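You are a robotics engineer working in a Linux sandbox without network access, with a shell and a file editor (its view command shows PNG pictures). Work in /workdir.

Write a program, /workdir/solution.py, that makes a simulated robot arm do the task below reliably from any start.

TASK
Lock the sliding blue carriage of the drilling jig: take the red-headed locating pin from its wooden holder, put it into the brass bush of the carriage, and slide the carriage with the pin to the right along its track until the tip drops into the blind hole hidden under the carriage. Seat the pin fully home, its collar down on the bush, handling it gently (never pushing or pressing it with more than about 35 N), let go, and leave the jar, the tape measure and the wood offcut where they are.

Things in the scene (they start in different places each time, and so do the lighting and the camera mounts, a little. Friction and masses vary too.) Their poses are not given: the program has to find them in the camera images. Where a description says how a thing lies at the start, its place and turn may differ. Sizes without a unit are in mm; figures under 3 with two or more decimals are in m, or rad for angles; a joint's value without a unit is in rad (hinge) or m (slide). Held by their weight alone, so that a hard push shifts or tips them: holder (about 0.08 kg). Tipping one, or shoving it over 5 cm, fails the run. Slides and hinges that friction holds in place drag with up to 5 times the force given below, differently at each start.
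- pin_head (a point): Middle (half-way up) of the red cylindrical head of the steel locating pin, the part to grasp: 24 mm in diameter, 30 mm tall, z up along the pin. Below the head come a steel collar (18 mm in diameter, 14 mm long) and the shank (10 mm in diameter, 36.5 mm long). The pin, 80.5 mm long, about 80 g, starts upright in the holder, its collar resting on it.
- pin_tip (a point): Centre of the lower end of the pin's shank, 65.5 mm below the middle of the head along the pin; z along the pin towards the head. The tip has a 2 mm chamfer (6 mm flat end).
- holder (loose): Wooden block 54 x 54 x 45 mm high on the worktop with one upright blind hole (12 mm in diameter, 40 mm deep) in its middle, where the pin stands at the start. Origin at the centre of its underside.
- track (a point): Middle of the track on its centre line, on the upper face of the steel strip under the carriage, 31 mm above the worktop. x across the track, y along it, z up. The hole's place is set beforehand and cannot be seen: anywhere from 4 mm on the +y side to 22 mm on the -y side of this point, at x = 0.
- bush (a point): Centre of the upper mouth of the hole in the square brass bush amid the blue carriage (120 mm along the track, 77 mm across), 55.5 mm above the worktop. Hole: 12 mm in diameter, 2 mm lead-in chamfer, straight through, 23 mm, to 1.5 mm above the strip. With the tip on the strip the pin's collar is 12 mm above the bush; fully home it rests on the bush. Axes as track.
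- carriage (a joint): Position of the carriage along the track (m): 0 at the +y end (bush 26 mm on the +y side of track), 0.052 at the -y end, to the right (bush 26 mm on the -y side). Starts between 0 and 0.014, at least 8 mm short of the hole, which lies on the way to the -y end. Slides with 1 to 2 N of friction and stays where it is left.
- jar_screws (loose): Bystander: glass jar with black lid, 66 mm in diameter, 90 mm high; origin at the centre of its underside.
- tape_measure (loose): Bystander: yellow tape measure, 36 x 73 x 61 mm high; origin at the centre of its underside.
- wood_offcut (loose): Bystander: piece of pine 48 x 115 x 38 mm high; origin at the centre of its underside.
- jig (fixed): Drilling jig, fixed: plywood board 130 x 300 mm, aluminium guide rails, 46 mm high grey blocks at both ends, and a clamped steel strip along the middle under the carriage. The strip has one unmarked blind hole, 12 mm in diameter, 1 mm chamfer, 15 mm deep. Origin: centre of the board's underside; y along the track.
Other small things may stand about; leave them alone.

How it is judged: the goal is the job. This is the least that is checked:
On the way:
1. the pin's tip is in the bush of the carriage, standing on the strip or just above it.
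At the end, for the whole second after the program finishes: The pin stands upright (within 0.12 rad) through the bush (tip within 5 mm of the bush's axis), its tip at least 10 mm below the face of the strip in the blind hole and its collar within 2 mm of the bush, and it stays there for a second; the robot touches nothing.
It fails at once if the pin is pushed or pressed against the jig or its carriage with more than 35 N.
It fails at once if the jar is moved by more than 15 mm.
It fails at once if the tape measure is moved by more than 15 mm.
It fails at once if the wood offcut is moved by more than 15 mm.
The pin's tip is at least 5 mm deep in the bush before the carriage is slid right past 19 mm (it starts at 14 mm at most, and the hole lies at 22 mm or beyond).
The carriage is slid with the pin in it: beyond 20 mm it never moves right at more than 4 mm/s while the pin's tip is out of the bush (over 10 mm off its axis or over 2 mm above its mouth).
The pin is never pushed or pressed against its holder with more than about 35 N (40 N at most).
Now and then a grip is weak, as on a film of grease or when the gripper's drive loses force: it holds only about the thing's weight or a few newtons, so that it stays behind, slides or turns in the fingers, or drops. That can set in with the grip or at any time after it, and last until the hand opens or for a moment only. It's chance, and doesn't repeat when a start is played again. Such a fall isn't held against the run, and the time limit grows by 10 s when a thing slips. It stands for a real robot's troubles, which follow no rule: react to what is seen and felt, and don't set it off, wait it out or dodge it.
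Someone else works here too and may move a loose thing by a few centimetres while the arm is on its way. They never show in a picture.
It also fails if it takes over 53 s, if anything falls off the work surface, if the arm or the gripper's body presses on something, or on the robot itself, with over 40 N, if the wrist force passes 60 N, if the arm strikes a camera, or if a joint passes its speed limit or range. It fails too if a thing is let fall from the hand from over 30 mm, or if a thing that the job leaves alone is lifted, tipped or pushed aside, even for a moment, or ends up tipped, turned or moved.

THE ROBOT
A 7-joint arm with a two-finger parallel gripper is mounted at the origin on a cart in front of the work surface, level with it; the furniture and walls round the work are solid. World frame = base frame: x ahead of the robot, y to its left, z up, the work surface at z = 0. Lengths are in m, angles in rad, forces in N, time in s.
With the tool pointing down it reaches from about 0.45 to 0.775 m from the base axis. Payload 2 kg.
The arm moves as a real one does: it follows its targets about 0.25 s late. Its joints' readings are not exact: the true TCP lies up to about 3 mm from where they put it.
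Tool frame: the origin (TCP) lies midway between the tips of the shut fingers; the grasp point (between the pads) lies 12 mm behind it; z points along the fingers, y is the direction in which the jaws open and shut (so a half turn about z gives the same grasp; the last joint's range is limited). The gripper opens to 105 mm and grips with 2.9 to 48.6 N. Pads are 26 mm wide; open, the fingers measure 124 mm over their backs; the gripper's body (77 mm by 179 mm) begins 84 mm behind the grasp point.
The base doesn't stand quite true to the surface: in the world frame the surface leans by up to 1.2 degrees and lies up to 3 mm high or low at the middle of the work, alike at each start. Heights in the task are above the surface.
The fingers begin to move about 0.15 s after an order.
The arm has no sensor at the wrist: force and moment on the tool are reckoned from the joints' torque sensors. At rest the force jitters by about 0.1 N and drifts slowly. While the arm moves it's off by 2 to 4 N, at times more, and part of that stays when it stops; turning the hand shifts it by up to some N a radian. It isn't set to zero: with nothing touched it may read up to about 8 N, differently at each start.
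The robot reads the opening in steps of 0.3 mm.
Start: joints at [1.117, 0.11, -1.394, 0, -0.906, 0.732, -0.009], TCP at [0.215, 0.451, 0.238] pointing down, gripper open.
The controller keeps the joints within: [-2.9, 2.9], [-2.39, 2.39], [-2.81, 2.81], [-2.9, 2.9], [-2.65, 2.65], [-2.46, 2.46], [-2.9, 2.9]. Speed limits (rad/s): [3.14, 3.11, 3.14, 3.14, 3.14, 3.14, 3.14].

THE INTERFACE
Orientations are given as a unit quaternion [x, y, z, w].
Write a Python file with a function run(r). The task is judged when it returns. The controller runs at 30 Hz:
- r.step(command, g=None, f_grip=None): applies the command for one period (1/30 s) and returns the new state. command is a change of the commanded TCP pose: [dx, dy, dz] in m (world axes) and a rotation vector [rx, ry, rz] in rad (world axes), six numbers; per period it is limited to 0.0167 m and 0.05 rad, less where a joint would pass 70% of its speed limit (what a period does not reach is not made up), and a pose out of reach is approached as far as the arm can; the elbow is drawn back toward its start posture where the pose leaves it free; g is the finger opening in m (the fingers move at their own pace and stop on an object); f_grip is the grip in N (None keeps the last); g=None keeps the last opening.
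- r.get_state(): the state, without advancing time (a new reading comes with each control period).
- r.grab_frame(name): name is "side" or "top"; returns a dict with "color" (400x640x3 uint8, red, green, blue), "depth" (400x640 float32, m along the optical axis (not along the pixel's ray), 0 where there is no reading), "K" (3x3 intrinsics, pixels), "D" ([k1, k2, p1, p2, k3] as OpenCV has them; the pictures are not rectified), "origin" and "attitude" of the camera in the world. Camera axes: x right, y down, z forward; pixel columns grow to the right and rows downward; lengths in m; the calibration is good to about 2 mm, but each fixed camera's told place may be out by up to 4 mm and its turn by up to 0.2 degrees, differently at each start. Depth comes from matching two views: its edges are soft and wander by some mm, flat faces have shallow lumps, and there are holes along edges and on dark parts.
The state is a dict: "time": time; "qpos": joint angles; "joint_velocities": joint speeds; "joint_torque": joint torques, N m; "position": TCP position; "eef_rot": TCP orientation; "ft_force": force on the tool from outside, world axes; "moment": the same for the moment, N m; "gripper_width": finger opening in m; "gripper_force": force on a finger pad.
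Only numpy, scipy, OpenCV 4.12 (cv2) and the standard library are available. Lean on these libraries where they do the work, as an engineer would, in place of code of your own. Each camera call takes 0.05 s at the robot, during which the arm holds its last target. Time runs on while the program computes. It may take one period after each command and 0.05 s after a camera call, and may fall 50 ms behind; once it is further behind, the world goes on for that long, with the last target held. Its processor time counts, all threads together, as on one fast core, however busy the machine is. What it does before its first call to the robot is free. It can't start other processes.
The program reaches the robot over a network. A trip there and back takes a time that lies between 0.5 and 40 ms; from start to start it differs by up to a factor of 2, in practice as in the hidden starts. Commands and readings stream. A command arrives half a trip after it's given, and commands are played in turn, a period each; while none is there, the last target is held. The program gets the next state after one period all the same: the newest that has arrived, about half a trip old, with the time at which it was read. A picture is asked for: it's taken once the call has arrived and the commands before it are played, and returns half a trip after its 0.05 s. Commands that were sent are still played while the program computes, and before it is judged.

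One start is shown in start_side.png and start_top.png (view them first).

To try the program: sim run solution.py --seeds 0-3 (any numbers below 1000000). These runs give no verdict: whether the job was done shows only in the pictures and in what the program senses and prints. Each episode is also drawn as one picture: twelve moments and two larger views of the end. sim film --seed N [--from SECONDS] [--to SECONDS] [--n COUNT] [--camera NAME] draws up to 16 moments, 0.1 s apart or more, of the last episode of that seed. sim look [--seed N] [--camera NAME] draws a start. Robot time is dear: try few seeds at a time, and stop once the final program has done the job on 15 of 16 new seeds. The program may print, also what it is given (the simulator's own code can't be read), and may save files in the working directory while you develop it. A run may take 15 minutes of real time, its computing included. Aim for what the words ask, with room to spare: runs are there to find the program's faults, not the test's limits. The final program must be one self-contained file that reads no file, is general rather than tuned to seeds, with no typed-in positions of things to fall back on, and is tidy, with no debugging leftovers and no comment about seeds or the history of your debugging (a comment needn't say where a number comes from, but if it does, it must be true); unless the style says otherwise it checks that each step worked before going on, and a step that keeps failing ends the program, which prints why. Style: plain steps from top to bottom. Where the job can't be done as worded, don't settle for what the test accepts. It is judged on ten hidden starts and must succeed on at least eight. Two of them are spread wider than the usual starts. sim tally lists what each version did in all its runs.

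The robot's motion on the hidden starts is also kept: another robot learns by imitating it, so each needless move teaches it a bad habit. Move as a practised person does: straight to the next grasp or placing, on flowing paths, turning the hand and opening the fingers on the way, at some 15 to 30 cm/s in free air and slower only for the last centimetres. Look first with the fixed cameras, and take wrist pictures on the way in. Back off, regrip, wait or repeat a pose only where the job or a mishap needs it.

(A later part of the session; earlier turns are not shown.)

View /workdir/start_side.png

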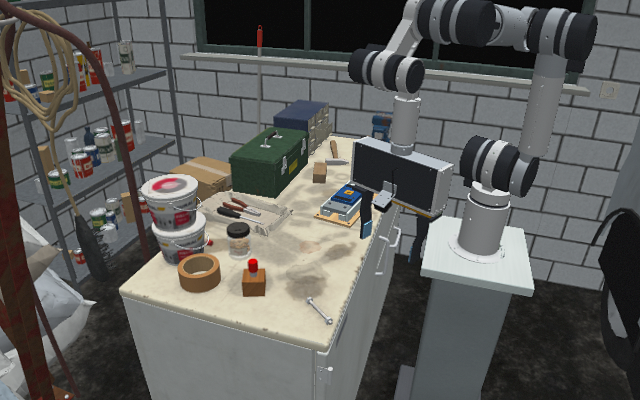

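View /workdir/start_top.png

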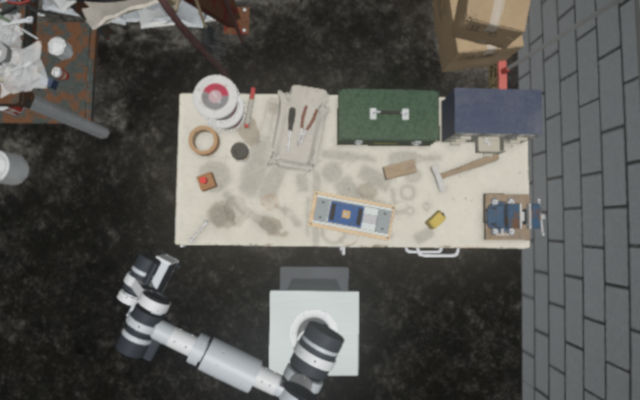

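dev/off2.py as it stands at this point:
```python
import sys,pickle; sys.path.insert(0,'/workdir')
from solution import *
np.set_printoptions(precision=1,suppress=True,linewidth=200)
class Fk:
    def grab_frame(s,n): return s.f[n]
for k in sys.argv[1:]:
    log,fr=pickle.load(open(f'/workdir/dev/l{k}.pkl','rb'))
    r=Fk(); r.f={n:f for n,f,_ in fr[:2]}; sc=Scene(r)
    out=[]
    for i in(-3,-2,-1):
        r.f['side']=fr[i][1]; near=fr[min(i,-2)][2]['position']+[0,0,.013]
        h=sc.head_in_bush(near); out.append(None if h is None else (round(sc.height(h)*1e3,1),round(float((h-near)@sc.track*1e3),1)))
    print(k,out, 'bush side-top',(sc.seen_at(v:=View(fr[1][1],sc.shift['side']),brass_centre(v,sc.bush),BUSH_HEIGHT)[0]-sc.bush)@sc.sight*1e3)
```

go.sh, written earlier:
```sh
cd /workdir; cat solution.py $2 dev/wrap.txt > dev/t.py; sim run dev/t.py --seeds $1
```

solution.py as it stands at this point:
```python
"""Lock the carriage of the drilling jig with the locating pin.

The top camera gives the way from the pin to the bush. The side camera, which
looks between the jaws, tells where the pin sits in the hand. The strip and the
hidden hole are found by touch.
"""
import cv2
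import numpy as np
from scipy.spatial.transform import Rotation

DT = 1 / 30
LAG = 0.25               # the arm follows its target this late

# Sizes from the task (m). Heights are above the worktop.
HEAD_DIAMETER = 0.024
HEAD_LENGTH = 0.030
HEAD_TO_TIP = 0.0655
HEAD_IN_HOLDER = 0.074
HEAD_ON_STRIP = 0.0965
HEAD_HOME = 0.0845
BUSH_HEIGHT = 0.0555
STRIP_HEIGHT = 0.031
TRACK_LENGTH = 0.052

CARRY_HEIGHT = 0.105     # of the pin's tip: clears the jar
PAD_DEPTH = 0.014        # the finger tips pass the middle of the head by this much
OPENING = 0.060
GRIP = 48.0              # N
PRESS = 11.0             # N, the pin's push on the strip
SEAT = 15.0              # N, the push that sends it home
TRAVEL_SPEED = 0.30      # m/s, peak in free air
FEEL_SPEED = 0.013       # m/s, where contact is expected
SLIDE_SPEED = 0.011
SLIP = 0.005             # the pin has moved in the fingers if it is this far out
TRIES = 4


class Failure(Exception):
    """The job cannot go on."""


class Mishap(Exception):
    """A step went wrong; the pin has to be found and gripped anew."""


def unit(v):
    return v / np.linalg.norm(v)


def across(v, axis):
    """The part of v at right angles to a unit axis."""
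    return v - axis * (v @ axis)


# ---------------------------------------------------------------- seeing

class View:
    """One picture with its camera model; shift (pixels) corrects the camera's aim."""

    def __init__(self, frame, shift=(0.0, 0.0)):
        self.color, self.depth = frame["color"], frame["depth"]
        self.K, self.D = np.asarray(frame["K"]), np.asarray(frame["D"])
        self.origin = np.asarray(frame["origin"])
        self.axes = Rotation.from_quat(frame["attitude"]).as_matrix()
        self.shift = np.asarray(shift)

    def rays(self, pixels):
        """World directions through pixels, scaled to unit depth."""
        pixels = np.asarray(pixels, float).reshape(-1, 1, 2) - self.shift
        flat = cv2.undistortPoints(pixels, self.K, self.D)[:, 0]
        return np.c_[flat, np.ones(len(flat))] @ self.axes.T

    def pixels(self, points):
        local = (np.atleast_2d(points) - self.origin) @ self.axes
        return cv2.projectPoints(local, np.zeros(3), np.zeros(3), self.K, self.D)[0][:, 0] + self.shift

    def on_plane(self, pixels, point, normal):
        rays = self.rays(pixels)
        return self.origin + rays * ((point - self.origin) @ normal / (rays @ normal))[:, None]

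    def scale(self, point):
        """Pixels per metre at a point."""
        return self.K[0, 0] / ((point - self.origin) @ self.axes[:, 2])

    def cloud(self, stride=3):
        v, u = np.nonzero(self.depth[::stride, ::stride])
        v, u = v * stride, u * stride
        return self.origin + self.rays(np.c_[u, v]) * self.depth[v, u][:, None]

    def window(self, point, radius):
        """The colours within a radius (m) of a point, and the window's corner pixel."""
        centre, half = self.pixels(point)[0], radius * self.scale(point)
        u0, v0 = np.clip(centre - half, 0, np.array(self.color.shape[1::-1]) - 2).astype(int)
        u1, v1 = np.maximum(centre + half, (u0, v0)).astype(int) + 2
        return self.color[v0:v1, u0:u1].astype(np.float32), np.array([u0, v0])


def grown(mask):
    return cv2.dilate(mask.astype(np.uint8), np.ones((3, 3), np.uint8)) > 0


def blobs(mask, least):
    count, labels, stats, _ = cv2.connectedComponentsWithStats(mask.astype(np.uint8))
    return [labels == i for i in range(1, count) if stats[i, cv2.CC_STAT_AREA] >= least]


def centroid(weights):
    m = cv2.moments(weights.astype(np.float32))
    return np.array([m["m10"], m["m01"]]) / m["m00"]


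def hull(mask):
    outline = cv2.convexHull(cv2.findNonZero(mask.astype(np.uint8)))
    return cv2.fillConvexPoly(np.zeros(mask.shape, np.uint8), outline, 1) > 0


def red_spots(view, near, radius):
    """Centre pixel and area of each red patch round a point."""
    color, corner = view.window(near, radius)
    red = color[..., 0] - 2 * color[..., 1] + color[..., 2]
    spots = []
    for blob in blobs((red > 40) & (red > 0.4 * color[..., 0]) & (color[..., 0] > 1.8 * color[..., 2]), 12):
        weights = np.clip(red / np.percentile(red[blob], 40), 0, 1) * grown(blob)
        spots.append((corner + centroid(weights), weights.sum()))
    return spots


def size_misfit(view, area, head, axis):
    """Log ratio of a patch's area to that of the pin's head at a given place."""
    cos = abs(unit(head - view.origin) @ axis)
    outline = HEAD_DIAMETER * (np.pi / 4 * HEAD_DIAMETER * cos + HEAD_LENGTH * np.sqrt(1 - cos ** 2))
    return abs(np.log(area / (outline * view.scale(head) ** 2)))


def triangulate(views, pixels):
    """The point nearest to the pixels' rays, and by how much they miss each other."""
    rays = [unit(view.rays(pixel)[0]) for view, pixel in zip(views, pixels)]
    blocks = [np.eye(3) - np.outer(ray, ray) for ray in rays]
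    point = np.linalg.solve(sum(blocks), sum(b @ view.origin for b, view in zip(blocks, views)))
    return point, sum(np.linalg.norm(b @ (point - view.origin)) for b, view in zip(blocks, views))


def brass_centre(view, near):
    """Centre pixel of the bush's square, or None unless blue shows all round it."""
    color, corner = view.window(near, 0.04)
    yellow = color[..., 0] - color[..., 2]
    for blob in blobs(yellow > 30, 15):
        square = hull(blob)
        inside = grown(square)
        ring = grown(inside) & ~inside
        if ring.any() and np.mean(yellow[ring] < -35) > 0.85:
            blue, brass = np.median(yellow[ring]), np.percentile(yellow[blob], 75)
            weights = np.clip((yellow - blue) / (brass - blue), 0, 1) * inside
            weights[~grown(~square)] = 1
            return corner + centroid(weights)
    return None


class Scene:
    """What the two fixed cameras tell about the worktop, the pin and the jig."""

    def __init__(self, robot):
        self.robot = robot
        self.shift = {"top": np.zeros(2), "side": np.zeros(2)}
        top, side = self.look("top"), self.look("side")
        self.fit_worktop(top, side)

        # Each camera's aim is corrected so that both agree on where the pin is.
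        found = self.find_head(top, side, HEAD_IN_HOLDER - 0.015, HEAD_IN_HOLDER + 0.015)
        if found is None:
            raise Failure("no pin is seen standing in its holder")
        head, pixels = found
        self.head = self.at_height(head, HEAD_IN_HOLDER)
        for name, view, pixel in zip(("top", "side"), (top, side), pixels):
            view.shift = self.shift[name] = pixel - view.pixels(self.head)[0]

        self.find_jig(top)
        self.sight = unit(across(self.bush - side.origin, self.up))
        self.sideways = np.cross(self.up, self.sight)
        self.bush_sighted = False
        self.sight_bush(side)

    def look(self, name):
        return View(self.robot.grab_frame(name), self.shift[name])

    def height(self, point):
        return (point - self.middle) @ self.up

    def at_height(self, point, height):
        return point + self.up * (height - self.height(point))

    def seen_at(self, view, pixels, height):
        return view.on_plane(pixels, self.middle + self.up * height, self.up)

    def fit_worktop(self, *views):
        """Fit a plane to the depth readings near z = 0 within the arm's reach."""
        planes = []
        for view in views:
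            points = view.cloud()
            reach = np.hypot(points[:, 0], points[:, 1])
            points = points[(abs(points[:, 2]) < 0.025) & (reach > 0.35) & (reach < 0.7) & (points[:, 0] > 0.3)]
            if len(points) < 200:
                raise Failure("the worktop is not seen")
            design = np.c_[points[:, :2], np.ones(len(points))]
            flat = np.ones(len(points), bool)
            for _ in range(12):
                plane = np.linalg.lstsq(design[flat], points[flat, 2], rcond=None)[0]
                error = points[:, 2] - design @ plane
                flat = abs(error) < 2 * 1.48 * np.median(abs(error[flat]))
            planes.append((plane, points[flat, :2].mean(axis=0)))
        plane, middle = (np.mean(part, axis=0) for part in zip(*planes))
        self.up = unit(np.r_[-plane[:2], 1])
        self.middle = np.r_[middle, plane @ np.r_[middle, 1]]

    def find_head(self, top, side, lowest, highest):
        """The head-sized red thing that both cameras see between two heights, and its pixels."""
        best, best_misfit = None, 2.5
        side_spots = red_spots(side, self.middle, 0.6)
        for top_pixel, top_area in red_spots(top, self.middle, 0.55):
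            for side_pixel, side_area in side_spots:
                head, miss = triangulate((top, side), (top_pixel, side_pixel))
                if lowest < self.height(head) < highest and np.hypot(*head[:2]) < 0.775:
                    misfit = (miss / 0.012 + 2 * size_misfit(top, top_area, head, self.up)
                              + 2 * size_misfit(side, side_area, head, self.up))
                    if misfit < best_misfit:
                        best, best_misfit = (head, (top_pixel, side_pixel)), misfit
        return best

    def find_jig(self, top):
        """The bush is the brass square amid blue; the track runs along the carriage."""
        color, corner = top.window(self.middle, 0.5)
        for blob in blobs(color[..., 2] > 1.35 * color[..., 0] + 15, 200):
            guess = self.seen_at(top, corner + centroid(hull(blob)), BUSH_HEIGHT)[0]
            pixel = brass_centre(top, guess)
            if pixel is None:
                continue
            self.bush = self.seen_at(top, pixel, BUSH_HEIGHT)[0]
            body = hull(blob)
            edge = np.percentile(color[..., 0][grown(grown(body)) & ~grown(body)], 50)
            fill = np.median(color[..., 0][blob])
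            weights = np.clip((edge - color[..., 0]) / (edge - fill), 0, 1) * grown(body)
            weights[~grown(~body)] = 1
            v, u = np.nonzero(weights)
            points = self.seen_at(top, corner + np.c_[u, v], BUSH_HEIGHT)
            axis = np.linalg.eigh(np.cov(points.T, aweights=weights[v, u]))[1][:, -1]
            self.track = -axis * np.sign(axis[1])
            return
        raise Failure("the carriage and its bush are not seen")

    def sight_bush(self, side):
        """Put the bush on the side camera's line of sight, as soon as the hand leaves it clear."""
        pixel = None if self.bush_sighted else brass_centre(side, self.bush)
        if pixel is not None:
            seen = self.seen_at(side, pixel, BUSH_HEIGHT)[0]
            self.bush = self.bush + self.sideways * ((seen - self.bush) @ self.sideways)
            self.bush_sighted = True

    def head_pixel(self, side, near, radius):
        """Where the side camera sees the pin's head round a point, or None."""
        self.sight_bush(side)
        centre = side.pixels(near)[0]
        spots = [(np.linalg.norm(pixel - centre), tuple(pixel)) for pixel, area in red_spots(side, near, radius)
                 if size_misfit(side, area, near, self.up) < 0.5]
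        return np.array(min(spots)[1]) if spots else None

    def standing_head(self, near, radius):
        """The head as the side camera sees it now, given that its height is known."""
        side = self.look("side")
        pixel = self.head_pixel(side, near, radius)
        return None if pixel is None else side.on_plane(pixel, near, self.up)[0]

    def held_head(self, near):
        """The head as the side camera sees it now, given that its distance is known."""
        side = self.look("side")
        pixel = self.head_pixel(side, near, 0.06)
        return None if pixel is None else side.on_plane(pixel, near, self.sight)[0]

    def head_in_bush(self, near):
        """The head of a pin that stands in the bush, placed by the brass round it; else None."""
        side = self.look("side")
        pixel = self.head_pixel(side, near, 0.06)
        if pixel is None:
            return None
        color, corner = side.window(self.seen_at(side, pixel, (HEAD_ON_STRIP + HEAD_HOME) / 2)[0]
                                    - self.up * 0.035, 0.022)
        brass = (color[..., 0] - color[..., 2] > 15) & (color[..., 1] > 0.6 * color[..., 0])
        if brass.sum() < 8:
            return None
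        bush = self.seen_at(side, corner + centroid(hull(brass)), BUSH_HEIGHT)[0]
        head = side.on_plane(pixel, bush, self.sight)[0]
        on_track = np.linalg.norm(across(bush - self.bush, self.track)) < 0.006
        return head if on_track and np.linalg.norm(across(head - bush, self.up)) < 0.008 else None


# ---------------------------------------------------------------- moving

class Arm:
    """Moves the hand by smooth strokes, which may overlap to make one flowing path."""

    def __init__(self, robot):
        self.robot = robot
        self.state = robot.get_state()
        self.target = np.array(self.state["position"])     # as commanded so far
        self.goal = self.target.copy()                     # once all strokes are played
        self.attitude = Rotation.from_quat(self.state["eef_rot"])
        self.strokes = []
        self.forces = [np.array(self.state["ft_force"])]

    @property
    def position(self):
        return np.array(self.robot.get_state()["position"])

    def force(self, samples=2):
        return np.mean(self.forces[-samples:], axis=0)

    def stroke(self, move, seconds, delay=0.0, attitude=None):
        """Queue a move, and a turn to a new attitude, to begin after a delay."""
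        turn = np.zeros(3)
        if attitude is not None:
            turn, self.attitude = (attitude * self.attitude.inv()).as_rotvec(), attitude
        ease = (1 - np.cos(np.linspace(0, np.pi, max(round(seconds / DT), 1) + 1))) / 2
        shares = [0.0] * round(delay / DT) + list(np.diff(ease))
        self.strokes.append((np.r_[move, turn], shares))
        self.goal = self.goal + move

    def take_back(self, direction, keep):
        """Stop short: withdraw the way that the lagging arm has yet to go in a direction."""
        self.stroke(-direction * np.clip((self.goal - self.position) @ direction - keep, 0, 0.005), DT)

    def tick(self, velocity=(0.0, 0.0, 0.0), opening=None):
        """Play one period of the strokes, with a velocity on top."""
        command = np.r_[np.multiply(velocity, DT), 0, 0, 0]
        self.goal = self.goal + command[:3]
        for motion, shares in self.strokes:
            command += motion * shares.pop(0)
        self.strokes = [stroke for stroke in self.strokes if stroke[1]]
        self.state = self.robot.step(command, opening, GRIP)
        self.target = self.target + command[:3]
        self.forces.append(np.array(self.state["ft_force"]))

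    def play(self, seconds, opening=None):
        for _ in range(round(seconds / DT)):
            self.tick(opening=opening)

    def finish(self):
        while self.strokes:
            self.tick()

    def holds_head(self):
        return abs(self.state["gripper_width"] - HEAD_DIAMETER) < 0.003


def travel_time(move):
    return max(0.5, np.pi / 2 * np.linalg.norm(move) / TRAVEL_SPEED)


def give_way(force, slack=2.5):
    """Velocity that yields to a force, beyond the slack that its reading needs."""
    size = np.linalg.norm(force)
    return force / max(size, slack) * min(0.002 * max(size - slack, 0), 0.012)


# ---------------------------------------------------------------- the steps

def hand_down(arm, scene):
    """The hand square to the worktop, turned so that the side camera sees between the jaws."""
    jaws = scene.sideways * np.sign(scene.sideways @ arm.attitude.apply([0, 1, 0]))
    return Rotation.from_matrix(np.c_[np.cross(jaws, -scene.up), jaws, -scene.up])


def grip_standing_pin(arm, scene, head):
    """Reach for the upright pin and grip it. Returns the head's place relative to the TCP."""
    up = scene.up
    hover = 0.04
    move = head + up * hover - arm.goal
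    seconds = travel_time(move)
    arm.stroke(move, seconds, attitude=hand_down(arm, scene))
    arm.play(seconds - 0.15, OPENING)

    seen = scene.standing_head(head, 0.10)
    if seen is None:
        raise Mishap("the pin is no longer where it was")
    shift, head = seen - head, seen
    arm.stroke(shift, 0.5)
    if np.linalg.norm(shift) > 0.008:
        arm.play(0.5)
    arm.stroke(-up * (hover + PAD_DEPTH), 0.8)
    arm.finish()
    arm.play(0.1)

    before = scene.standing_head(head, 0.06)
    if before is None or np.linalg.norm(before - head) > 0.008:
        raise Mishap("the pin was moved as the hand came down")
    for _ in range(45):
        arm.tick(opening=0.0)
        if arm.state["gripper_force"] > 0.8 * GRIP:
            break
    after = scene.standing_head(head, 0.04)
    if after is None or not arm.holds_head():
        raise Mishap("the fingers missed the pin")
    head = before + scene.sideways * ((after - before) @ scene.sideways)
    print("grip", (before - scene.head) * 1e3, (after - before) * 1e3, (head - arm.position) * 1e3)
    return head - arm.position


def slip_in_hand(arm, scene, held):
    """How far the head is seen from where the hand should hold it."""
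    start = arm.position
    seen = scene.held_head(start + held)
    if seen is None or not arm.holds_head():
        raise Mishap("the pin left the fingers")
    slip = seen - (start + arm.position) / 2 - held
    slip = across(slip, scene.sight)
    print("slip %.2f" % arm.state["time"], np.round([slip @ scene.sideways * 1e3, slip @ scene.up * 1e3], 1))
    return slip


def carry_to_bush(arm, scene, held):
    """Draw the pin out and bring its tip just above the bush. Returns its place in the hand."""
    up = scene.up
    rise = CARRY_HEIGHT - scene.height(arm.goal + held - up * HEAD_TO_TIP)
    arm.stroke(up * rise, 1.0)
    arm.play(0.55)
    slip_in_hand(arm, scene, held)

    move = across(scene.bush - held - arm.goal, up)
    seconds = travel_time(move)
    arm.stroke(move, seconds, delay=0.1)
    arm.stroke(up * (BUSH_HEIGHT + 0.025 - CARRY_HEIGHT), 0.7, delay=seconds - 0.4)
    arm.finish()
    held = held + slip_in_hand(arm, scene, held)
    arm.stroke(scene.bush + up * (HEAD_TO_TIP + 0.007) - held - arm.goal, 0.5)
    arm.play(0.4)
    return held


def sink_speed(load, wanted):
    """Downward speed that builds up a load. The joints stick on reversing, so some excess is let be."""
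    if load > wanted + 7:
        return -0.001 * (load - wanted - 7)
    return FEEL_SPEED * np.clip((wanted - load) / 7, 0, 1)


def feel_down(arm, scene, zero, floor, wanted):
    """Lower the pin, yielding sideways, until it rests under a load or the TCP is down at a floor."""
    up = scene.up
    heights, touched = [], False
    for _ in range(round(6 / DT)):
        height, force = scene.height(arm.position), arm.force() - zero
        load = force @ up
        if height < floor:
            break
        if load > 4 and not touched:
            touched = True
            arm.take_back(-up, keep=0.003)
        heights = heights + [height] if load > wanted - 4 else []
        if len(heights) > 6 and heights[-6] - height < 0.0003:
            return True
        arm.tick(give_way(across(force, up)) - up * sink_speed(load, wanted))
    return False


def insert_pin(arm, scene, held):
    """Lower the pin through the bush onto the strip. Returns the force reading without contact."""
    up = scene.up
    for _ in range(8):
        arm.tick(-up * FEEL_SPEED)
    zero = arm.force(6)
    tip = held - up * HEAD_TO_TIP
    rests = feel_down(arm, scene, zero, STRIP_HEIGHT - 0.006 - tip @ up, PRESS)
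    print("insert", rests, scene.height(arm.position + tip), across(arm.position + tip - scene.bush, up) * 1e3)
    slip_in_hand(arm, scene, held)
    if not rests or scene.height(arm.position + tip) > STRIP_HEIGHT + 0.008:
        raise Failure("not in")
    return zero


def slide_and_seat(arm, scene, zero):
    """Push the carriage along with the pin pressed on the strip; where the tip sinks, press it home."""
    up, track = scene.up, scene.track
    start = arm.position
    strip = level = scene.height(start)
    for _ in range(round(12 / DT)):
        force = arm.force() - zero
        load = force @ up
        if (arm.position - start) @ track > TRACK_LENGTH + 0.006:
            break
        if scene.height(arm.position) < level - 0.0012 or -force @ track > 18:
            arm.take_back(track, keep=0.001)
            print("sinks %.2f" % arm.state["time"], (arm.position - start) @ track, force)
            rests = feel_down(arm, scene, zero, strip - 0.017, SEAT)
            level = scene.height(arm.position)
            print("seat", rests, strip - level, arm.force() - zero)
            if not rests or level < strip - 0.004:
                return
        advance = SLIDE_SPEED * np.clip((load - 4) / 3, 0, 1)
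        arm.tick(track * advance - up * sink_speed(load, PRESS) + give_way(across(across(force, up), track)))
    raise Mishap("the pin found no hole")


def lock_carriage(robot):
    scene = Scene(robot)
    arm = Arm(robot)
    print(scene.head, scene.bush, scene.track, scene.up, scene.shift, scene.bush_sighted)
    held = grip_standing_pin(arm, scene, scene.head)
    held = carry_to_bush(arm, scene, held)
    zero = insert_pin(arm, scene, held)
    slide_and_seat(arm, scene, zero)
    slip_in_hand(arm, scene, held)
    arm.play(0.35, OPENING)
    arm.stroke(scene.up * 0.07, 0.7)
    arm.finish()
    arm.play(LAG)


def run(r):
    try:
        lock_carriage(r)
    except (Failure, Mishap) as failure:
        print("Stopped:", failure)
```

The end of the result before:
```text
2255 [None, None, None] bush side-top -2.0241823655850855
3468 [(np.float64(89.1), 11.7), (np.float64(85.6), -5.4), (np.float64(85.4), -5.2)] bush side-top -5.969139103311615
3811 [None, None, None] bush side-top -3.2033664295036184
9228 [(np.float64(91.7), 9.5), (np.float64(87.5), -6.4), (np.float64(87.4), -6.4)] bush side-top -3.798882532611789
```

```bash
cd /workdir; python3 - <<'E'
s=open('solution.py').read()
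s=s.replace('''        for name, view, pixel in zip(("top", "side"), (top, side), pixels):
            view.shift = self.shift[name] = pixel - view.pixels(self.head)[0]
''','''        top.shift = self.shift["top"] = pixels[0] - top.pixels(self.head + self.up * BRIGHT_END)[0]
        side.shift = self.shift["side"] = pixels[1] - side.pixels(self.head)[0]
''')
s=s.replace("CARRY_HEIGHT =","BRIGHT_END = 0.006       # from above, the head's bright end draws its centre up by this much\nCARRY_HEIGHT =")
s=s.replace("        self.bush_sighted = False\n","        self.brass_offset = None\n")
s=s.replace('''        pixel = None if self.bush_sighted else brass_centre(side, self.bush)''','''        pixel = brass_centre(side, self.bush) if self.brass_offset is None else None''')
s=s.replace("            self.bush_sighted = True\n","            self.brass_offset = seen - self.bush\n").replace("scene.bush_sighted","scene.brass_offset")
a=s.index("        color, corner = side.window(self.seen_at"); b=s.index("        head = side.on_plane(pixel, bush")
s=s[:a]+'''        guess = self.at_height(self.seen_at(side, pixel, (HEAD_ON_STRIP + HEAD_HOME) / 2)[0], BUSH_HEIGHT)
        color, corner = side.window(guess, 0.025)
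        v, u = np.nonzero(color[..., 1] - color[..., 2] > 10)
        if len(u) < 8:
            return None
        spots = self.seen_at(side, corner + np.c_[u, v], BUSH_HEIGHT) - guess
        on_carriage = abs(spots @ np.cross(self.up, self.track)) < 0.025
        brass = np.zeros(color.shape[:2], bool)
        brass[v, u] = on_carriage & (abs(spots @ self.track) < 0.035) & (color[v, u, 1] > 0.6 * color[v, u, 0])
        if brass.sum() < 8:
            return None
        bush = self.seen_at(side, corner + centroid(hull(brass)), BUSH_HEIGHT)[0] - self.brass_offset
'''+s[b:]
s=s.replace("        if pixel is None:\n            return None\n        guess","        if pixel is None or self.brass_offset is None:\n            return None\n        guess")
open('solution.py','w').write(s)
E
python3 dev/off2.py 2255 3468 3811 9228
```

```text
2255 [(np.float64(97.4), -2.6), (np.float64(85.3), -2.6), (np.float64(85.3), -2.5)] bush side-top -1.154913423034857
3468 [(np.float64(94.9), 0.2), (np.float64(84.0), -2.2), (np.float64(83.9), -2.2)] bush side-top -5.210579458251405
3811 [(np.float64(96.9), -2.7), (np.float64(86.5), -5.0), (np.float64(86.5), -5.1)] bush side-top -2.2511862106235365
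9228 [(np.float64(96.5), 0.1), (np.float64(86.2), -3.9), (np.float64(85.1), -1.9)] bush side-top -2.5526947664563435
```

```bash
cd /workdir; python3 - <<'E'
s=open('solution.py').read()
a=s.index("def give_way")
s=s[:a]+'''def give_way(force):
    """Velocity that yields to a force, beyond what may be error in its reading."""
    size = np.linalg.norm(force)
    return force / max(size, 1.0) * np.clip(0.002 * (size - 2.5), 0, 0.012)


def feel_down(arm, scene, zero, ledges, floor):
    """Lower the pin, yielding sideways, until it rests on something (True) or is down at a floor.

    Ledges and floor are heights of the TCP; it is slowest where it may meet a ledge.
    """
    up = scene.up
    heights, touched = [], False
    for _ in range(round(7 / DT)):
        height, target = scene.height(arm.position), scene.height(arm.goal)
        force = arm.force() - zero
        load = force @ up
        if height < floor:
            break
        room = min(max(target - ledge, ledge - height, 0) for ledge in ledges)
        sink = np.clip(3 * room, TOUCH_SPEED, 0.025)
        if target < min(ledges) - 0.002:
            sink = TOUCH_SPEED / 2
        if load > 5:
            sink = min(sink, 0.0005 * (PRESS - load))
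            if not touched:
                arm.take_back(-up, keep=0.001)
        touched = load > (3 if touched else 5)
        heights = heights + [height] if load > PRESS - 4 else []
        if len(heights) > 6 and heights[-7] - height < 0.0002:
            return True
        arm.tick(give_way(across(force, up)) - up * sink)
    return False


# ---------------------------------------------------------------- the steps

def hand_down(arm, scene):
    """The hand square to the worktop, turned so that the side camera sees between the jaws."""
    jaws = scene.sideways * np.sign(scene.sideways @ arm.attitude.apply([0, 1, 0]))
    return Rotation.from_matrix(np.c_[np.cross(jaws, -scene.up), jaws, -scene.up])


def reach_for_pin(arm, scene, head):
    """Bring the open fingers round the head, following it if it has been moved. Returns the head."""
    up = scene.up
    if np.linalg.norm(across(head - arm.goal, up)) > 0.015:
        move = head + up * 0.04 - arm.goal
        seconds = travel_time(move)
        arm.stroke(move, seconds, attitude=hand_down(arm, scene))
        arm.play(seconds - 0.15, OPENING)
        seen = scene.standing_head(head, 0.10)
        if seen is None:
            raise Mishap("the pin is no longer where it was")
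        if np.linalg.norm(seen - head) > 0.008:
            arm.stroke(seen - head, 0.5)
            arm.play(0.5)
        head = seen
    move = head - up * PAD_DEPTH - arm.goal
    arm.stroke(move, max(0.4, np.linalg.norm(move) / 0.07))
    arm.finish()
    arm.play(0.1)
    return head


def grip_pin(arm, scene, head):
    """Close the fingers on the upright head. Returns its place relative to the TCP."""
    before = scene.standing_head(head, 0.06)
    if before is None or np.linalg.norm(before - head) > 0.008:
        raise Mishap("the pin was moved as the hand came down")
    if not arm.close():
        raise Mishap("the fingers have no firm hold of the head")
    after = scene.standing_head(head, 0.04)
    if after is None:
        raise Mishap("the head is not seen between the fingers")
    print("grip", (before - scene.head) * 1e3, (after - before) * 1e3)
    return before + scene.sideways * ((after - before) @ scene.sideways) - arm.position


def slip_in_hand(arm, scene, held):
    """How far the head is seen from where the hand should hold it."""
    before = arm.robot.get_state()
    seen = scene.held_head(before["position"] + held)
    after = arm.robot.get_state()
    if seen is None or not arm.holds_head():
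        raise Mishap("the pin left the fingers")
    share = np.interp(after["time"] - CAMERA_TIME, [before["time"], after["time"]], [0, 1])
    hand = before["position"] + share * (after["position"] - before["position"])
    slip = across(seen - hand - held, scene.sight)
    print("slip %.2f" % arm.state["time"], np.round([slip @ scene.sideways * 1e3, slip @ scene.up * 1e3], 1))
    return slip


def draw_pin(arm, scene, held):
    """Start lifting the pin out of its holder; put it back if it does not keep up with the hand."""
    up = scene.up
    start, zero = arm.goal, arm.force(4)
    arm.stroke(up * (CARRY_HEIGHT - scene.height(start + held - up * HEAD_TO_TIP)), 1.0)
    arm.play(0.55)
    try:
        slipped = np.linalg.norm(slip_in_hand(arm, scene, held)) > SLIP
    except Mishap:
        arm.stop()
        raise
    if slipped:
        arm.stop()
        seat = scene.height(start) - slip_in_hand(arm, scene, held) @ up
        feel_down(arm, scene, zero, [seat + SHANK_LENGTH, seat], seat + 0.002)
        raise Mishap("the pin slipped while it was drawn")


def carry_to_bush(arm, scene, held):
    """Bring the tip to just above the bush. Returns the head's place in the hand as seen there."""
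    up = scene.up
    move = across(scene.bush - held - arm.goal, up)
    seconds = travel_time(move)
    arm.stroke(move, seconds, delay=0.1)
    arm.stroke(up * (BUSH_HEIGHT + 0.027 - CARRY_HEIGHT), 0.7, delay=seconds - 0.4)
    while arm.strokes:
        arm.tick()
        if not arm.holds_head():
            arm.stop()
            raise Mishap("the pin fell from the fingers")
    held = held + slip_in_hand(arm, scene, held)
    arm.stroke(scene.bush + up * (HEAD_TO_TIP + 0.008) - held - arm.goal, 0.5)
    arm.play(0.4)
    return held


def force_in_air(arm, velocity):
    """The force reading with nothing touched."""
    for _ in range(8):
        arm.tick(velocity)
    return arm.force(5)


def insert_pin(arm, scene, held):
    """Lower the pin through the bush onto the strip. Returns the force reading without contact."""
    up = scene.up
    zero = force_in_air(arm, -up * 0.012)
    # The side camera is blind to a lean of the pin along its line of sight: try both ways.
    for aside in (0.0, 0.005, -0.005, None):
        reach = HEAD_TO_TIP - held @ up
        feel_down(arm, scene, zero, [BUSH_HEIGHT - 0.002 + reach, STRIP_HEIGHT + 0.001 + reach],
                  STRIP_HEIGHT - 0.006 + reach)
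        held = held + slip_in_hand(arm, scene, held)
        depth = BUSH_HEIGHT + HEAD_TO_TIP - scene.height(arm.position + held)
        print("insert", depth, across(arm.position + held - scene.bush, up) * 1e3)
        if depth > 0.012:
            return zero
        if aside is None:
            break
        print("The tip missed the bush's hole; trying again.")
        seen = scene.standing_head(scene.at_height(arm.position + held, BUSH_HEIGHT + HEAD_TO_TIP), 0.04)
        if seen is None:
            raise Mishap("the pin left the fingers")
        held = seen - arm.position
        move = scene.bush + up * (HEAD_TO_TIP + 0.007) + scene.sight * aside - held - arm.goal
        arm.stroke(up * (move @ up), 0.4)
        arm.stroke(across(move, up), 0.4, delay=0.4)
        arm.finish()
        arm.play(LAG)
    raise Failure("the pin does not go into the bush")


def slide_and_seat(arm, scene, zero, held):
    """Push the carriage along with the pin pressed on the strip; where the tip sinks, press it home."""
    up, track = scene.up, scene.track
    if np.linalg.norm(slip_in_hand(arm, scene, held)) > SLIP:
        raise Mishap("the pin has slipped in the fingers")
    strip = level = scene.height(arm.position)
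    for _ in range(round(12 / DT)):
        force = arm.force() - zero
        load = force @ up
        if (arm.position + held - scene.bush) @ track > TRACK_LENGTH + 0.008:
            raise Failure("the pin found no hole along the track")
        if scene.height(arm.position) < level - 0.0012 or -force @ track > 18:
            arm.take_back(track, keep=0.001)
            print("sinks %.2f" % arm.state["time"], (arm.position + held - scene.bush) @ track, force)
            seat = strip - (HEAD_ON_STRIP - HEAD_HOME)
            feel_down(arm, scene, zero, [seat], seat - 0.002)
            level = scene.height(arm.position)
            print("seat", strip - level, arm.force() - zero)
            if level < strip - 0.004:
                return
        advance = SLIDE_SPEED * np.clip((load - 2) / 3, 0, 1)
        sink = 0.0003 * (PRESS - load)
        arm.tick(track * advance - up * sink + give_way(across(across(force, up), track)))
    raise Mishap("the carriage does not move on")


def find_loose_pin(arm, scene):
    """After letting go: the head, and whether the pin stands in the bush (else in its holder)."""
    head = scene.head_in_bush(arm.position + scene.up * PAD_DEPTH)
    if head is not None:
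        return head, True
    head = scene.standing_head(scene.head, 0.06)
    if head is not None:
        return head, False
    raise Failure("the pin is lost")


def lock_carriage(robot):
    scene = Scene(robot)
    arm = Arm(robot)
    print(scene.head, scene.bush, scene.track, scene.up, scene.shift, scene.brass_offset)
    head, in_bush = scene.head, False
    for _ in range(TRIES):
        try:
            head = reach_for_pin(arm, scene, head)
            if in_bush:
                zero = arm.force(3)
                held = grip_pin(arm, scene, head)
            else:
                held = grip_pin(arm, scene, head)
                scene.head = arm.position + held
                draw_pin(arm, scene, held)
                zero = insert_pin(arm, scene, carry_to_bush(arm, scene, held))
            slide_and_seat(arm, scene, zero, held)
        except Mishap as mishap:
            print(f"Mishap: {mishap}.", arm.state["time"])
        arm.play(0.4, OPENING)
        head, in_bush = find_loose_pin(arm, scene)
        print("pin", in_bush, scene.height(head))
        if in_bush and scene.height(head) < (HEAD_HOME + HEAD_ON_STRIP) / 2:
            arm.stroke(scene.up * 0.07, 0.7)
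            arm.finish()
            arm.play(LAG)
            return
        head = scene.at_height(head, HEAD_ON_STRIP if in_bush else HEAD_IN_HOLDER)
    raise Failure(f"the pin is not home after {TRIES} tries")


def run(r):
    try:
        lock_carriage(r)
        print("The pin is home and the carriage is locked.")
    except Failure as failure:
        print(f"Stopped: {failure}.")
'''
s=s.replace('''    def holds_head(self):''','''    def stop(self):
        self.strokes, self.goal = [], self.target
        self.play(LAG)

    def close(self):
        """Close the fingers; True once they press firmly on something as thick as the head."""
        for _ in range(round(1.0 / DT)):
            self.tick(opening=0.0)
            if self.state["gripper_force"] > 0.8 * GRIP:
                return self.holds_head()
        return False

    def holds_head(self):''')
s=s.replace("PRESS = 11.0             # N, the pin's push on the strip\nSEAT = 15.0              # N, the push that sends it home","PRESS = 10.0             # N, the pin's push on the strip and into its seat")
s=s.replace("FEEL_SPEED = 0.013       # m/s","TOUCH_SPEED = 0.007      # m/s").replace("SLIP = 0.005","SLIP = 0.006")
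s=s.replace("HEAD_TO_TIP = 0.0655\n","HEAD_TO_TIP = 0.0655\nSHANK_LENGTH = 0.0365\n").replace("\n# Sizes from","CAMERA_TIME = 0.05\n\n# Sizes from")
open('solution.py','w').write(s)
E
sh dev/go.sh 1,4-8 || sh dev/go.sh 4-8
```

```text
seed 1: ran (17.79 s)
  peaks (forces smoothed over 0.04 s; joint_speed as a share of its limit): {'wrist_N': 25.38, 'joint_speed': 0.36}
  printed:
    KEY 3468
    [0.473 0.227 0.081] [ 0.431 -0.031  0.057] [ 0.223 -0.975 -0.019] [ 0.   -0.02  1.  ] {'top': array([ 0.003, -0.018]), 'side': array([-0.035, -1.83 ])} [-0.001  0.005  0.   ]
    grip [ 0.015 -0.035 -0.001] [ 0.326 -0.186 -0.004]
    slip 3.89 [ 0.1 -0.1]
    slip 5.62 [-1.2 -1.3]
    slip 10.32 [0.2 0.4]
    insert 0.025909999851468413 [0.869 0.153 0.003]
    slip 10.32 [-1.  -0.9]
    sinks 13.19 0.019428331319404885 [-0.352  4.015  4.389]
    seat 0.012034364686517335 [-3.672  2.546 12.725]
    pin True 0.08398584538437343
    The pin is home and the carriage is locked.
seed 4: stopped at 53.00 s: out of time (53.0 s)
  peaks (forces smoothed over 0.04 s; joint_speed as a share of its limit): {'wrist_N': 33.19, 'joint_speed': 0.34}
  printed:
    KEY 7624
    [0.533 0.42  0.083] [0.54  0.014 0.055] [-0.207 -0.978 -0.023] [-0.006 -0.022  1.   ] {'top': array([-0.021,  0.034]), 'side': array([-0.201, -2.253])} [-0.003  0.008  0.   ]
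    grip [ 0.021 -0.005  0.   ] [2.037 0.194 0.017]
    slip 3.79 [ 0.1 -0.1]
    slip 6.29 [-0.7 -3.4]
    slip 11.43 [ 0. -0.]
    insert 0.02788841349869177 [0.416 0.644 0.017]
    slip 11.43 [-0.7 -3.4]
    sinks 17.62 0.0489024178926833 [ 3.43  18.13   9.329]
    seat 5.239200026153912e-05 [ 4.807 18.748  8.456]
    sinks 17.86 0.049741776689895364 [ 4.684 18.708  8.635]
    seat 6.237613750952054e-05 [ 4.217 16.461  8.921]
    sinks 19.02 0.04974550018209542 [ 3.984 17.366  9.175]
    seat 7.473370512975364e-05 [ 4.188 16.466  6.856]
    sinks 20.16 0.05216707245497803 [ 5.207 17.822  9.254]
    seat 0.000346049329960213 [ 6.747 16.9    8.039]
    sinks 20.39 0.053125753423316935 [ 6.733 17.111  8.08 ]
    seat 0.00035690581851618997 [ 6.902 15.643  8.816]
    sinks 21.56 0.05313253068718865 [ 5.706 18.001  8.299]
    seat 0.00036436885173039835 [ 7.362 20.08   7.797]
    sinks 21.79 0.05346048145509049 [ 7.453 20.085  7.937]
    seat 0.00035799369006793424 [ 6.849 17.754  8.468]
    sinks 22.96 0.053308134836969404 [ 8.343 17.827  7.326]
    seat 0.00033772236711779313 [ 8.777 20.169  7.156]
    sinks 23.19 0.05349718026429466 [ 8.716 20.138  7.403]
    seat 0.00036900824732903625 [ 1.504  5.22  10.2  ]
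    sinks 24.73 0.05308317294915387 [ 4.43  17.455  6.714]
    seat 0.0005719119778877235 [-1.264  4.389 18.675]
    Mishap: the carriage does not move on. 26.225
    pin True 0.09560711501000675
    grip [  -5.999 -450.478   12.558] [ 0.584 -0.25  -0.002]
    slip 27.70 [-0.   0.2]
    sinks 30.37 0.046599539606224795 [ 2.758 18.434  6.345]
    seat 0.0007666503816319004 [-4.276  4.343 18.976]
    sinks 32.33 0.04726511161242554 [ 4.171 18.044  8.467]
    seat 0.0006998144477333712 [ 0.276  4.895 11.696]
    sinks 34.13 0.04708099674351174 [ 5.067 17.392  3.196]
    seat 0.0007275061119780268 [-0.306  5.036 14.968]
    sinks 35.90 0.047160025633614835 [ 2.775 17.851  9.374]
    seat 0.000758456008268113 [ 3.643 19.914  8.357]
    sinks 36.13 0.04732159199372948 [ 3.63  19.87   8.351]
    seat 0.0007405037576733026 [ 2.256  9.786 12.3  ]
    sinks 38.87 0.04704002598831205 [ 4.555 17.33   6.317]
    seat 0.0007493650818816006 [ 4.915 18.006  7.193]
    sinks 39.13 0.04715679529998144 [ 4.999 18.17   7.556]
    seat 0.0007022165209210202 [ 1.741  7.641 11.935]
    sinks 40.67 0.04706154180788958 [ 6.284 17.559  3.331]
    seat 0.000798070790318739 [-0.764  3.239 21.118]
    sinks 42.53 0.04725655991243172 [ 5.3   17.868  7.893]
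    seat 0.0007340403801985307 [ 5.804 18.931  6.627]
    sinks 42.77 0.04744472608902027 [ 6.049 18.898  6.338]
    seat 0.0005122783736996872 [2.675 2.428 7.165]
    Mishap: the carriage does not move on. 43.8
    pin True 0.09581069341312277
    grip [  -6.089 -450.561   12.556] [ 0.706 -0.003  0.004]
    slip 45.27 [0.  0.1]
    sinks 47.93 0.046987017157891 [ 0.484 18.374 10.017]
    seat 0.0006098088031747245 [ 1.814 19.392 11.73 ]
    sinks 48.17 0.04723011155674522 [ 1.875 19.215 11.503]
    seat 0.0006151767338056363 [ 0.718 13.982 13.624]
    sinks 49.43 0.04676361678015723 [ 4.769 17.451  5.929]
    seat 0.0007461077805459848 [-2.076  2.141 26.003]
    sinks 51.40 0.0469186725920563 [ 4.017 17.62  13.075]
    seat 0.0006905451637400778 [ 5.046 19.09  10.264]
    sinks 51.63 0.047096205581171134 [ 5.061 19.269 10.231]
    seat 0.0006702704407161308 [ 3.622 11.942 12.716]
    sinks 52.93 0.046871350306676184 [ 3.727 17.942  4.574]
seed 5: stopped at 53.00 s: out of time (53.0 s)
  peaks (forces smoothed over 0.04 s; joint_speed as a share of its limit): {'wrist_N': 28.05, 'joint_speed': 0.36}
  printed:
    KEY 9823
    [0.496 0.193 0.077] [ 0.516 -0.022  0.054] [-0.108 -0.994 -0.022] [-0.012 -0.02   1.   ] {'top': array([ 0.013, -0.148]), 'side': array([ 0.21 , -1.228])} [-0.002  0.006  0.   ]
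    grip [ 0.01  -0.045 -0.001] [1.869 0.196 0.026]
    slip 4.14 [0.3 0.1]
    slip 5.65 [-0.6  0.1]
    slip 9.97 [ 0.1 -1.4]
    insert 0.026152273266484116 [0.332 0.308 0.01 ]
    slip 9.97 [-0.5 -1.2]
    sinks 15.88 0.050962680214025925 [ 5.876 17.472  9.374]
    seat 0.0007898450717495065 [ 4.189 16.204 13.521]
    sinks 16.95 0.05213336095954653 [ 2.989 18.088 11.974]
    seat 0.0009040630157492874 [ 3.495 18.78   9.781]
    sinks 17.18 0.052600723189937755 [ 3.591 18.964  9.805]
    seat 0.0008905726455680496 [ 2.075 15.934 10.861]
    sinks 18.38 0.052333609953757826 [ 3.759 18.037  7.193]
    seat 0.0009077981276029295 [ 3.169 20.218  8.664]
    sinks 18.62 0.052564049728822386 [ 2.986 20.161  8.718]
    seat 0.0008961899288027625 [ 1.282 15.044 10.422]
    sinks 19.85 0.052354743794718425 [ 5.305 18.172  6.665]
    seat 0.0008886297757260825 [ 4.45  20.282  9.035]
    sinks 20.18 0.0525958614289187 [ 4.439 20.337  9.499]
    seat 0.0008292196060795398 [ 0.772 11.532 10.377]
    sinks 21.42 0.052422494306066825 [ 3.389 18.037 10.733]
    seat 0.0009412668629415893 [ 4.92  19.598  9.123]
    sinks 21.65 0.05284042088261883 [ 4.821 19.58   9.025]
    seat 0.0009203841752875586 [ 2.724 15.589 10.329]
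    sinks 22.88 0.05256045889193595 [ 1.914 18.745  9.537]
    seat 0.0009536673736858653 [ 2.212 21.272  9.729]
    sinks 23.12 0.052843471183173896 [ 2.144 21.221  9.884]
    seat 0.0009301750002848608 [-0.543 16.294 12.511]
    sinks 24.35 0.052654050244955126 [ 1.524 18.185 10.806]
    seat 0.0009380853224923019 [ 2.014 20.574  9.132]
    sinks 24.58 0.052825802588882295 [ 2.012 20.622  9.002]
    seat 0.0009338227832579871 [ 0.589 15.503 10.893]
    Mishap: the carriage does not move on. 24.8167
    pin True 0.09677655166762986
    grip [  12.78  -259.671   17.358] [1.111 0.506 0.023]
    slip 26.30 [ 0.  -0.1]
    sinks 28.08 0.046624237797635235 [ 3.575 17.653  4.135]
    seat 0.0005244555005941287 [ 0.392 11.773 13.34 ]
    sinks 29.58 0.04716657221620623 [ 4.486 17.971  2.459]
    seat 0.000531051353268655 [ 1.165 10.195 15.317]
    sinks 31.12 0.047343351174823745 [ 4.305 18.431  1.702]
    seat 0.0005464476763953202 [-1.488  5.885 16.725]
    sinks 32.88 0.04756175338744197 [ 3.327 17.928 10.28 ]
    seat 0.0006005844937470722 [ 5.024 19.278  7.236]
    sinks 33.12 0.048080664253248265 [ 5.1   19.087  7.342]
    seat 0.0005863003917978421 [ 3.913 12.648 10.046]
    sinks 34.42 0.04771889451018673 [ 5.979 17.819  8.898]
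    seat 0.0004094772743907932 [0.734 6.569 7.421]
    sinks 36.18 0.04751275057751218 [ 4.616 17.518  4.859]
    seat 0.0003688175969651514 [-1.228  2.685  7.63 ]
    sinks 38.12 0.04784327155251735 [ 2.259 18.271  9.572]
    seat 0.0006458220077360799 [ 1.219 19.784  9.395]
    sinks 38.35 0.04807025277597343 [ 1.34  19.88   9.145]
    seat 0.0006098664060875808 [-0.1   12.739 11.366]
    sinks 39.75 0.047899187747722165 [ 2.174 18.453  6.296]
    seat 0.0005580847948577217 [-3.107  6.443 13.976]
    sinks 41.45 0.04793884269173369 [ 2.88  17.871 18.058]
    seat 0.0006359608162913311 [ 3.753 19.844  9.121]
    sinks 41.68 0.04806427502371347 [ 3.886 20.001  7.412]
    seat 0.0004689505048602327 [-2.153  1.867 14.082]
    Mishap: the carriage does not move on. 43.1833
    pin True 0.09628121305305333
    grip [  11.387 -258.99    17.355] [ 0.159 -0.273 -0.004]
    slip 44.67 [-0.   0.2]
    sinks 47.25 0.04705423660594886 [ 3.005 17.688  8.906]
    seat 0.0006892336422401196 [ 3.317 19.675  9.619]
    sinks 47.48 0.04752725445556823 [ 3.378 19.902  9.705]
    seat 0.000695107157852301 [ 1.507 14.707 12.916]
    sinks 48.75 0.047309930933795506 [ 1.559 18.267  9.387]
    seat 0.0006799417853941697 [ 1.674 18.994  8.105]
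    sinks 48.98 0.04741375550275784 [ 1.535 19.119  8.099]
    seat 0.0006478773933193266 [ 0.09  13.235  9.588]
    sinks 50.38 0.04737043087537111 [ 2.78  17.878  2.803]
    seat 0.0006804823914562108 [-0.598 11.616 12.843]
    sinks 51.82 0.04717850479617618 [ 2.926 17.998  4.482]
    seat 0.0007461496342129059 [ 0.657 17.256 14.276]
seed 6: stopped at 53.00 s: out of time (53.0 s)
  peaks (forces smoothed over 0.04 s; joint_speed as a share of its limit): {'wrist_N': 31.43, 'joint_speed': 0.37}
  printed:
    KEY 2915
    [0.495 0.307 0.086] [ 0.501 -0.008  0.062] [-0.057 -0.998 -0.021] [-0.007 -0.02   1.   ] {'top': array([0.479, 0.231]), 'side': array([-0.069,  0.689])} [-0.001  0.003  0.   ]
    grip [-0.028  0.061  0.001] [1.75  0.534 0.023]
    slip 3.77 [ 0.1 -0.4]
    slip 5.80 [-2.3  0.1]
    slip 10.10 [0.4 0. ]
    insert 0.024876260822422308 [0.853 0.711 0.02 ]
    slip 10.10 [-1.9  0.1]
    sinks 13.73 0.027369208767173837 [2.167 7.108 6.663]
    seat 0.0012603569453793484 [1.521 8.085 7.989]
    sinks 15.93 0.03845098222831026 [ 3.954 17.486 16.3  ]
    seat 0.0023466331585024758 [ 0.899 17.727 17.026]
    sinks 16.17 0.039083780530588134 [ 1.085 17.699 16.628]
    seat 0.002211101138152566 [-0.43  11.457 16.206]
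    sinks 17.50 0.0388800124920965 [ 3.665 17.753  6.201]
    seat 0.0014249759861238581 [-3.047  3.355 18.396]
    sinks 19.90 0.05150573337898426 [ 3.04  18.007  7.677]
    seat 0.0015109612177800075 [ 2.407 19.322  9.152]
    sinks 20.13 0.05166393738016868 [ 2.447 19.328  9.279]
    seat 0.001468063116102064 [-0.891 10.483 14.257]
    sinks 21.53 0.05155490824800452 [ 3.149 18.223  4.97 ]
    seat 0.0016737329956015706 [-2.207  8.762 28.758]
    sinks 23.10 0.05160414332127089 [ 2.15  18.205 10.922]
    seat 0.0015381802675064615 [ 2.643 19.153  9.472]
    sinks 23.33 0.05174513469806667 [ 2.538 18.977  9.476]
    seat 0.0011155132511290466 [-1.378  1.981  9.267]
    Mishap: the carriage does not move on. 24.7667
    pin True 0.09871110837093622
    grip [   1.591 -362.202   15.106] [-0.037 -0.171 -0.004]
    slip 27.01 [-0.2  0.5]
    sinks 28.27 0.050495688719964044 [ 2.509 18.24   9.726]
    seat 0.0007434931721784221 [ 3.704 19.712  9.897]
    sinks 28.51 0.05087544842038901 [ 3.936 19.759  9.815]
    seat 0.0007388249298367899 [ 2.771 16.715 10.145]
    sinks 29.61 0.05074127233602814 [ 4.154 17.677  9.452]
    seat 0.0008498918359012425 [ 4.188 17.172 13.637]
    sinks 30.94 0.05122894363560634 [ 1.3   18.537 13.884]
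    seat 0.0009238753283231926 [ 2.521 20.697 10.917]
    sinks 31.18 0.05182815080359305 [ 2.449 20.648 10.925]
    seat 0.000914017278428006 [ 1.123 18.45  12.867]
    sinks 32.27 0.051561117268745446 [ 1.823 18.927  4.544]
    seat 0.000974406737100364 [ 2.381 20.037 13.324]
    sinks 32.61 0.05183958790951753 [ 1.743 19.902 14.044]
    seat 0.0009564653076840623 [-0.701 12.459 19.574]
    sinks 33.81 0.051630660299952155 [ 2.067 18.543 11.517]
    seat 0.0009103978190439371 [ 4.814 20.678  9.116]
    sinks 34.04 0.05210844947527273 [ 4.97  20.743  9.235]
    seat 0.0008929731483645897 [ 4.761 18.616  9.6  ]
    sinks 35.11 0.05172706626472701 [ 3.008 18.253  5.829]
    seat 0.0009855555749337386 [ 2.291 18.769 12.639]
    sinks 36.44 0.051914777079774314 [ 0.74  18.511 11.089]
    seat 0.0010576458761999002 [ 1.686 19.952  9.792]
    sinks 36.67 0.05247302674838554 [ 1.744 19.969  9.865]
    seat 0.0010356583040261186 [ 1.216 18.298 10.725]
    sinks 37.77 0.052263858757971536 [ 1.614 18.538  5.051]
    seat 0.0011815360481519377 [ 1.21  15.584 18.306]
    sinks 39.14 0.052323642240674366 [-0.862 18.35  13.697]
    seat 0.0011113456682267653 [ 0.492 21.808 10.635]
    sinks 39.38 0.05271484595332047 [ 0.388 21.837 10.659]
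    seat 0.0010952690687011934 [-1.278 18.854 12.403]
    sinks 40.41 0.05215016242312814 [ 0.358 18.81   2.013]
    seat 0.001146144018398465 [-0.211 13.075 20.689]
    sinks 41.84 0.05212259112393166 [ 3.38  18.052 11.701]
    seat 0.0010336722648298796 [ 4.195 20.63   8.849]
    sinks 42.08 0.05242399500180549 [ 4.349 20.773  9.021]
    seat 0.0010224879379033963 [ 2.816 18.397 10.884]
    sinks 43.17 0.05225880288774535 [ 4.815 18.789 11.383]
    seat 0.0010398704317963053 [ 5.859 21.314  9.756]
    sinks 43.41 0.05249213269904081 [ 5.929 21.266  9.954]
    seat 0.0010311308264760871 [ 4.82  19.173 10.801]
    sinks 43.64 0.05213042691234002 [ 4.085 17.706 11.961]
    seat 0.0009771832636105982 [ 1.125 10.553 17.194]
    Mishap: the carriage does not move on. 44.3083
    pin True 0.09883548713126764
    grip [   3.07  -362.166   15.117] [-0.44  -0.1   -0.005]
    slip 45.77 [-0. -0.]
    sinks 48.17 0.050655875672186074 [ 1.203 18.057  6.92 ]
    seat 0.0007382791668287675 [ 1.296 19.156  7.456]
    sinks 48.41 0.051089088616272434 [ 1.479 19.126  7.422]
    seat 0.000687421461765092 [-2.626 10.804 12.24 ]
    sinks 51.14 0.05086077190221993 [ 1.806 17.778  8.138]
    seat 0.0008184952691674824 [ 1.741 18.948  9.201]
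    sinks 51.38 0.051099112863602886 [ 1.832 19.103  9.478]
    seat 0.0007745996671204985 [-0.77  10.744 14.534]
    sinks 52.91 0.05061430674654955 [ 2.88 17.99 -0.41]
seed 7: ran (17.87 s, 0.07 s of it while the program computed)
  peaks (forces smoothed over 0.04 s; joint_speed as a share of its limit): {'wrist_N': 15.18, 'joint_speed': 0.38}
  printed:
    KEY 8954
    [0.469 0.281 0.082] [ 0.489 -0.049  0.057] [-0.138 -0.99  -0.02 ] [-0.004 -0.02   1.   ] {'top': array([0.413, 0.256]), 'side': array([-0.253,  0.348])} [-0.001  0.004  0.   ]
    grip [ 0.012 -0.04  -0.001] [1.023 0.66  0.017]
    slip 3.73 [ 0.  -0.1]
    slip 5.83 [-1.3  0.4]
    slip 10.16 [ 0.2 -0.4]
    insert 0.025094398377141947 [0.468 0.165 0.005]
    slip 10.16 [-1.1  0. ]
    sinks 14.49 0.034940628609245475 [0.145 4.621 2.971]
    seat 0.011985838366967996 [-1.21   3.045 10.936]
    Stopped: the pin is lost.
seed 8: ran (22.17 s, 0.05 s of it while the program computed)
  peaks (forces smoothed over 0.04 s; joint_speed as a share of its limit): {'wrist_N': 17.48, 'joint_speed': 0.39}
  printed:
    KEY 7494
    [0.438 0.269 0.082] [0.463 0.071 0.06 ] [ 0.14  -0.99  -0.019] [-0.003 -0.02   1.   ] {'top': array([ 0.139, -0.023]), 'side': array([ 0.066, -0.871])} [-0.001  0.005  0.   ]
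    grip [ 0.048 -0.106 -0.002] [-0.24   0.108  0.001]
    slip 3.69 [ 0.4 -0.7]
    slip 5.10 [-0.6  0.3]
    slip 9.44 [-0.  -0.8]
    insert 0.025500169226397543 [0.371 0.236 0.006]
    slip 9.44 [-0.6 -0.5]
    sinks 10.26 0.0014570931216921176 [-0.581  0.51   2.187]
    seat 0.0019490179341392216 [-2.861 -0.852 17.596]
    sinks 15.86 0.04762291433788213 [2.423 7.289 5.798]
    seat 0.013901021752892456 [-4.578 -6.288 16.376]
    pin True 0.08340716884370455
    The pin is home and the carriage is locked.
seed 1 drawn, picture: /workdir/pics/film_18_1.png
seed 4 drawn, picture: /workdir/pics/film_18_4.png
seed 5 drawn, picture: /workdir/pics/film_18_5.png
seed 6 drawn, picture: /workdir/pics/film_18_6.png
seed 7 drawn, picture: /workdir/pics/film_18_7.png
seed 8 drawn, picture: /workdir/pics/film_18_8.png
6 run
```

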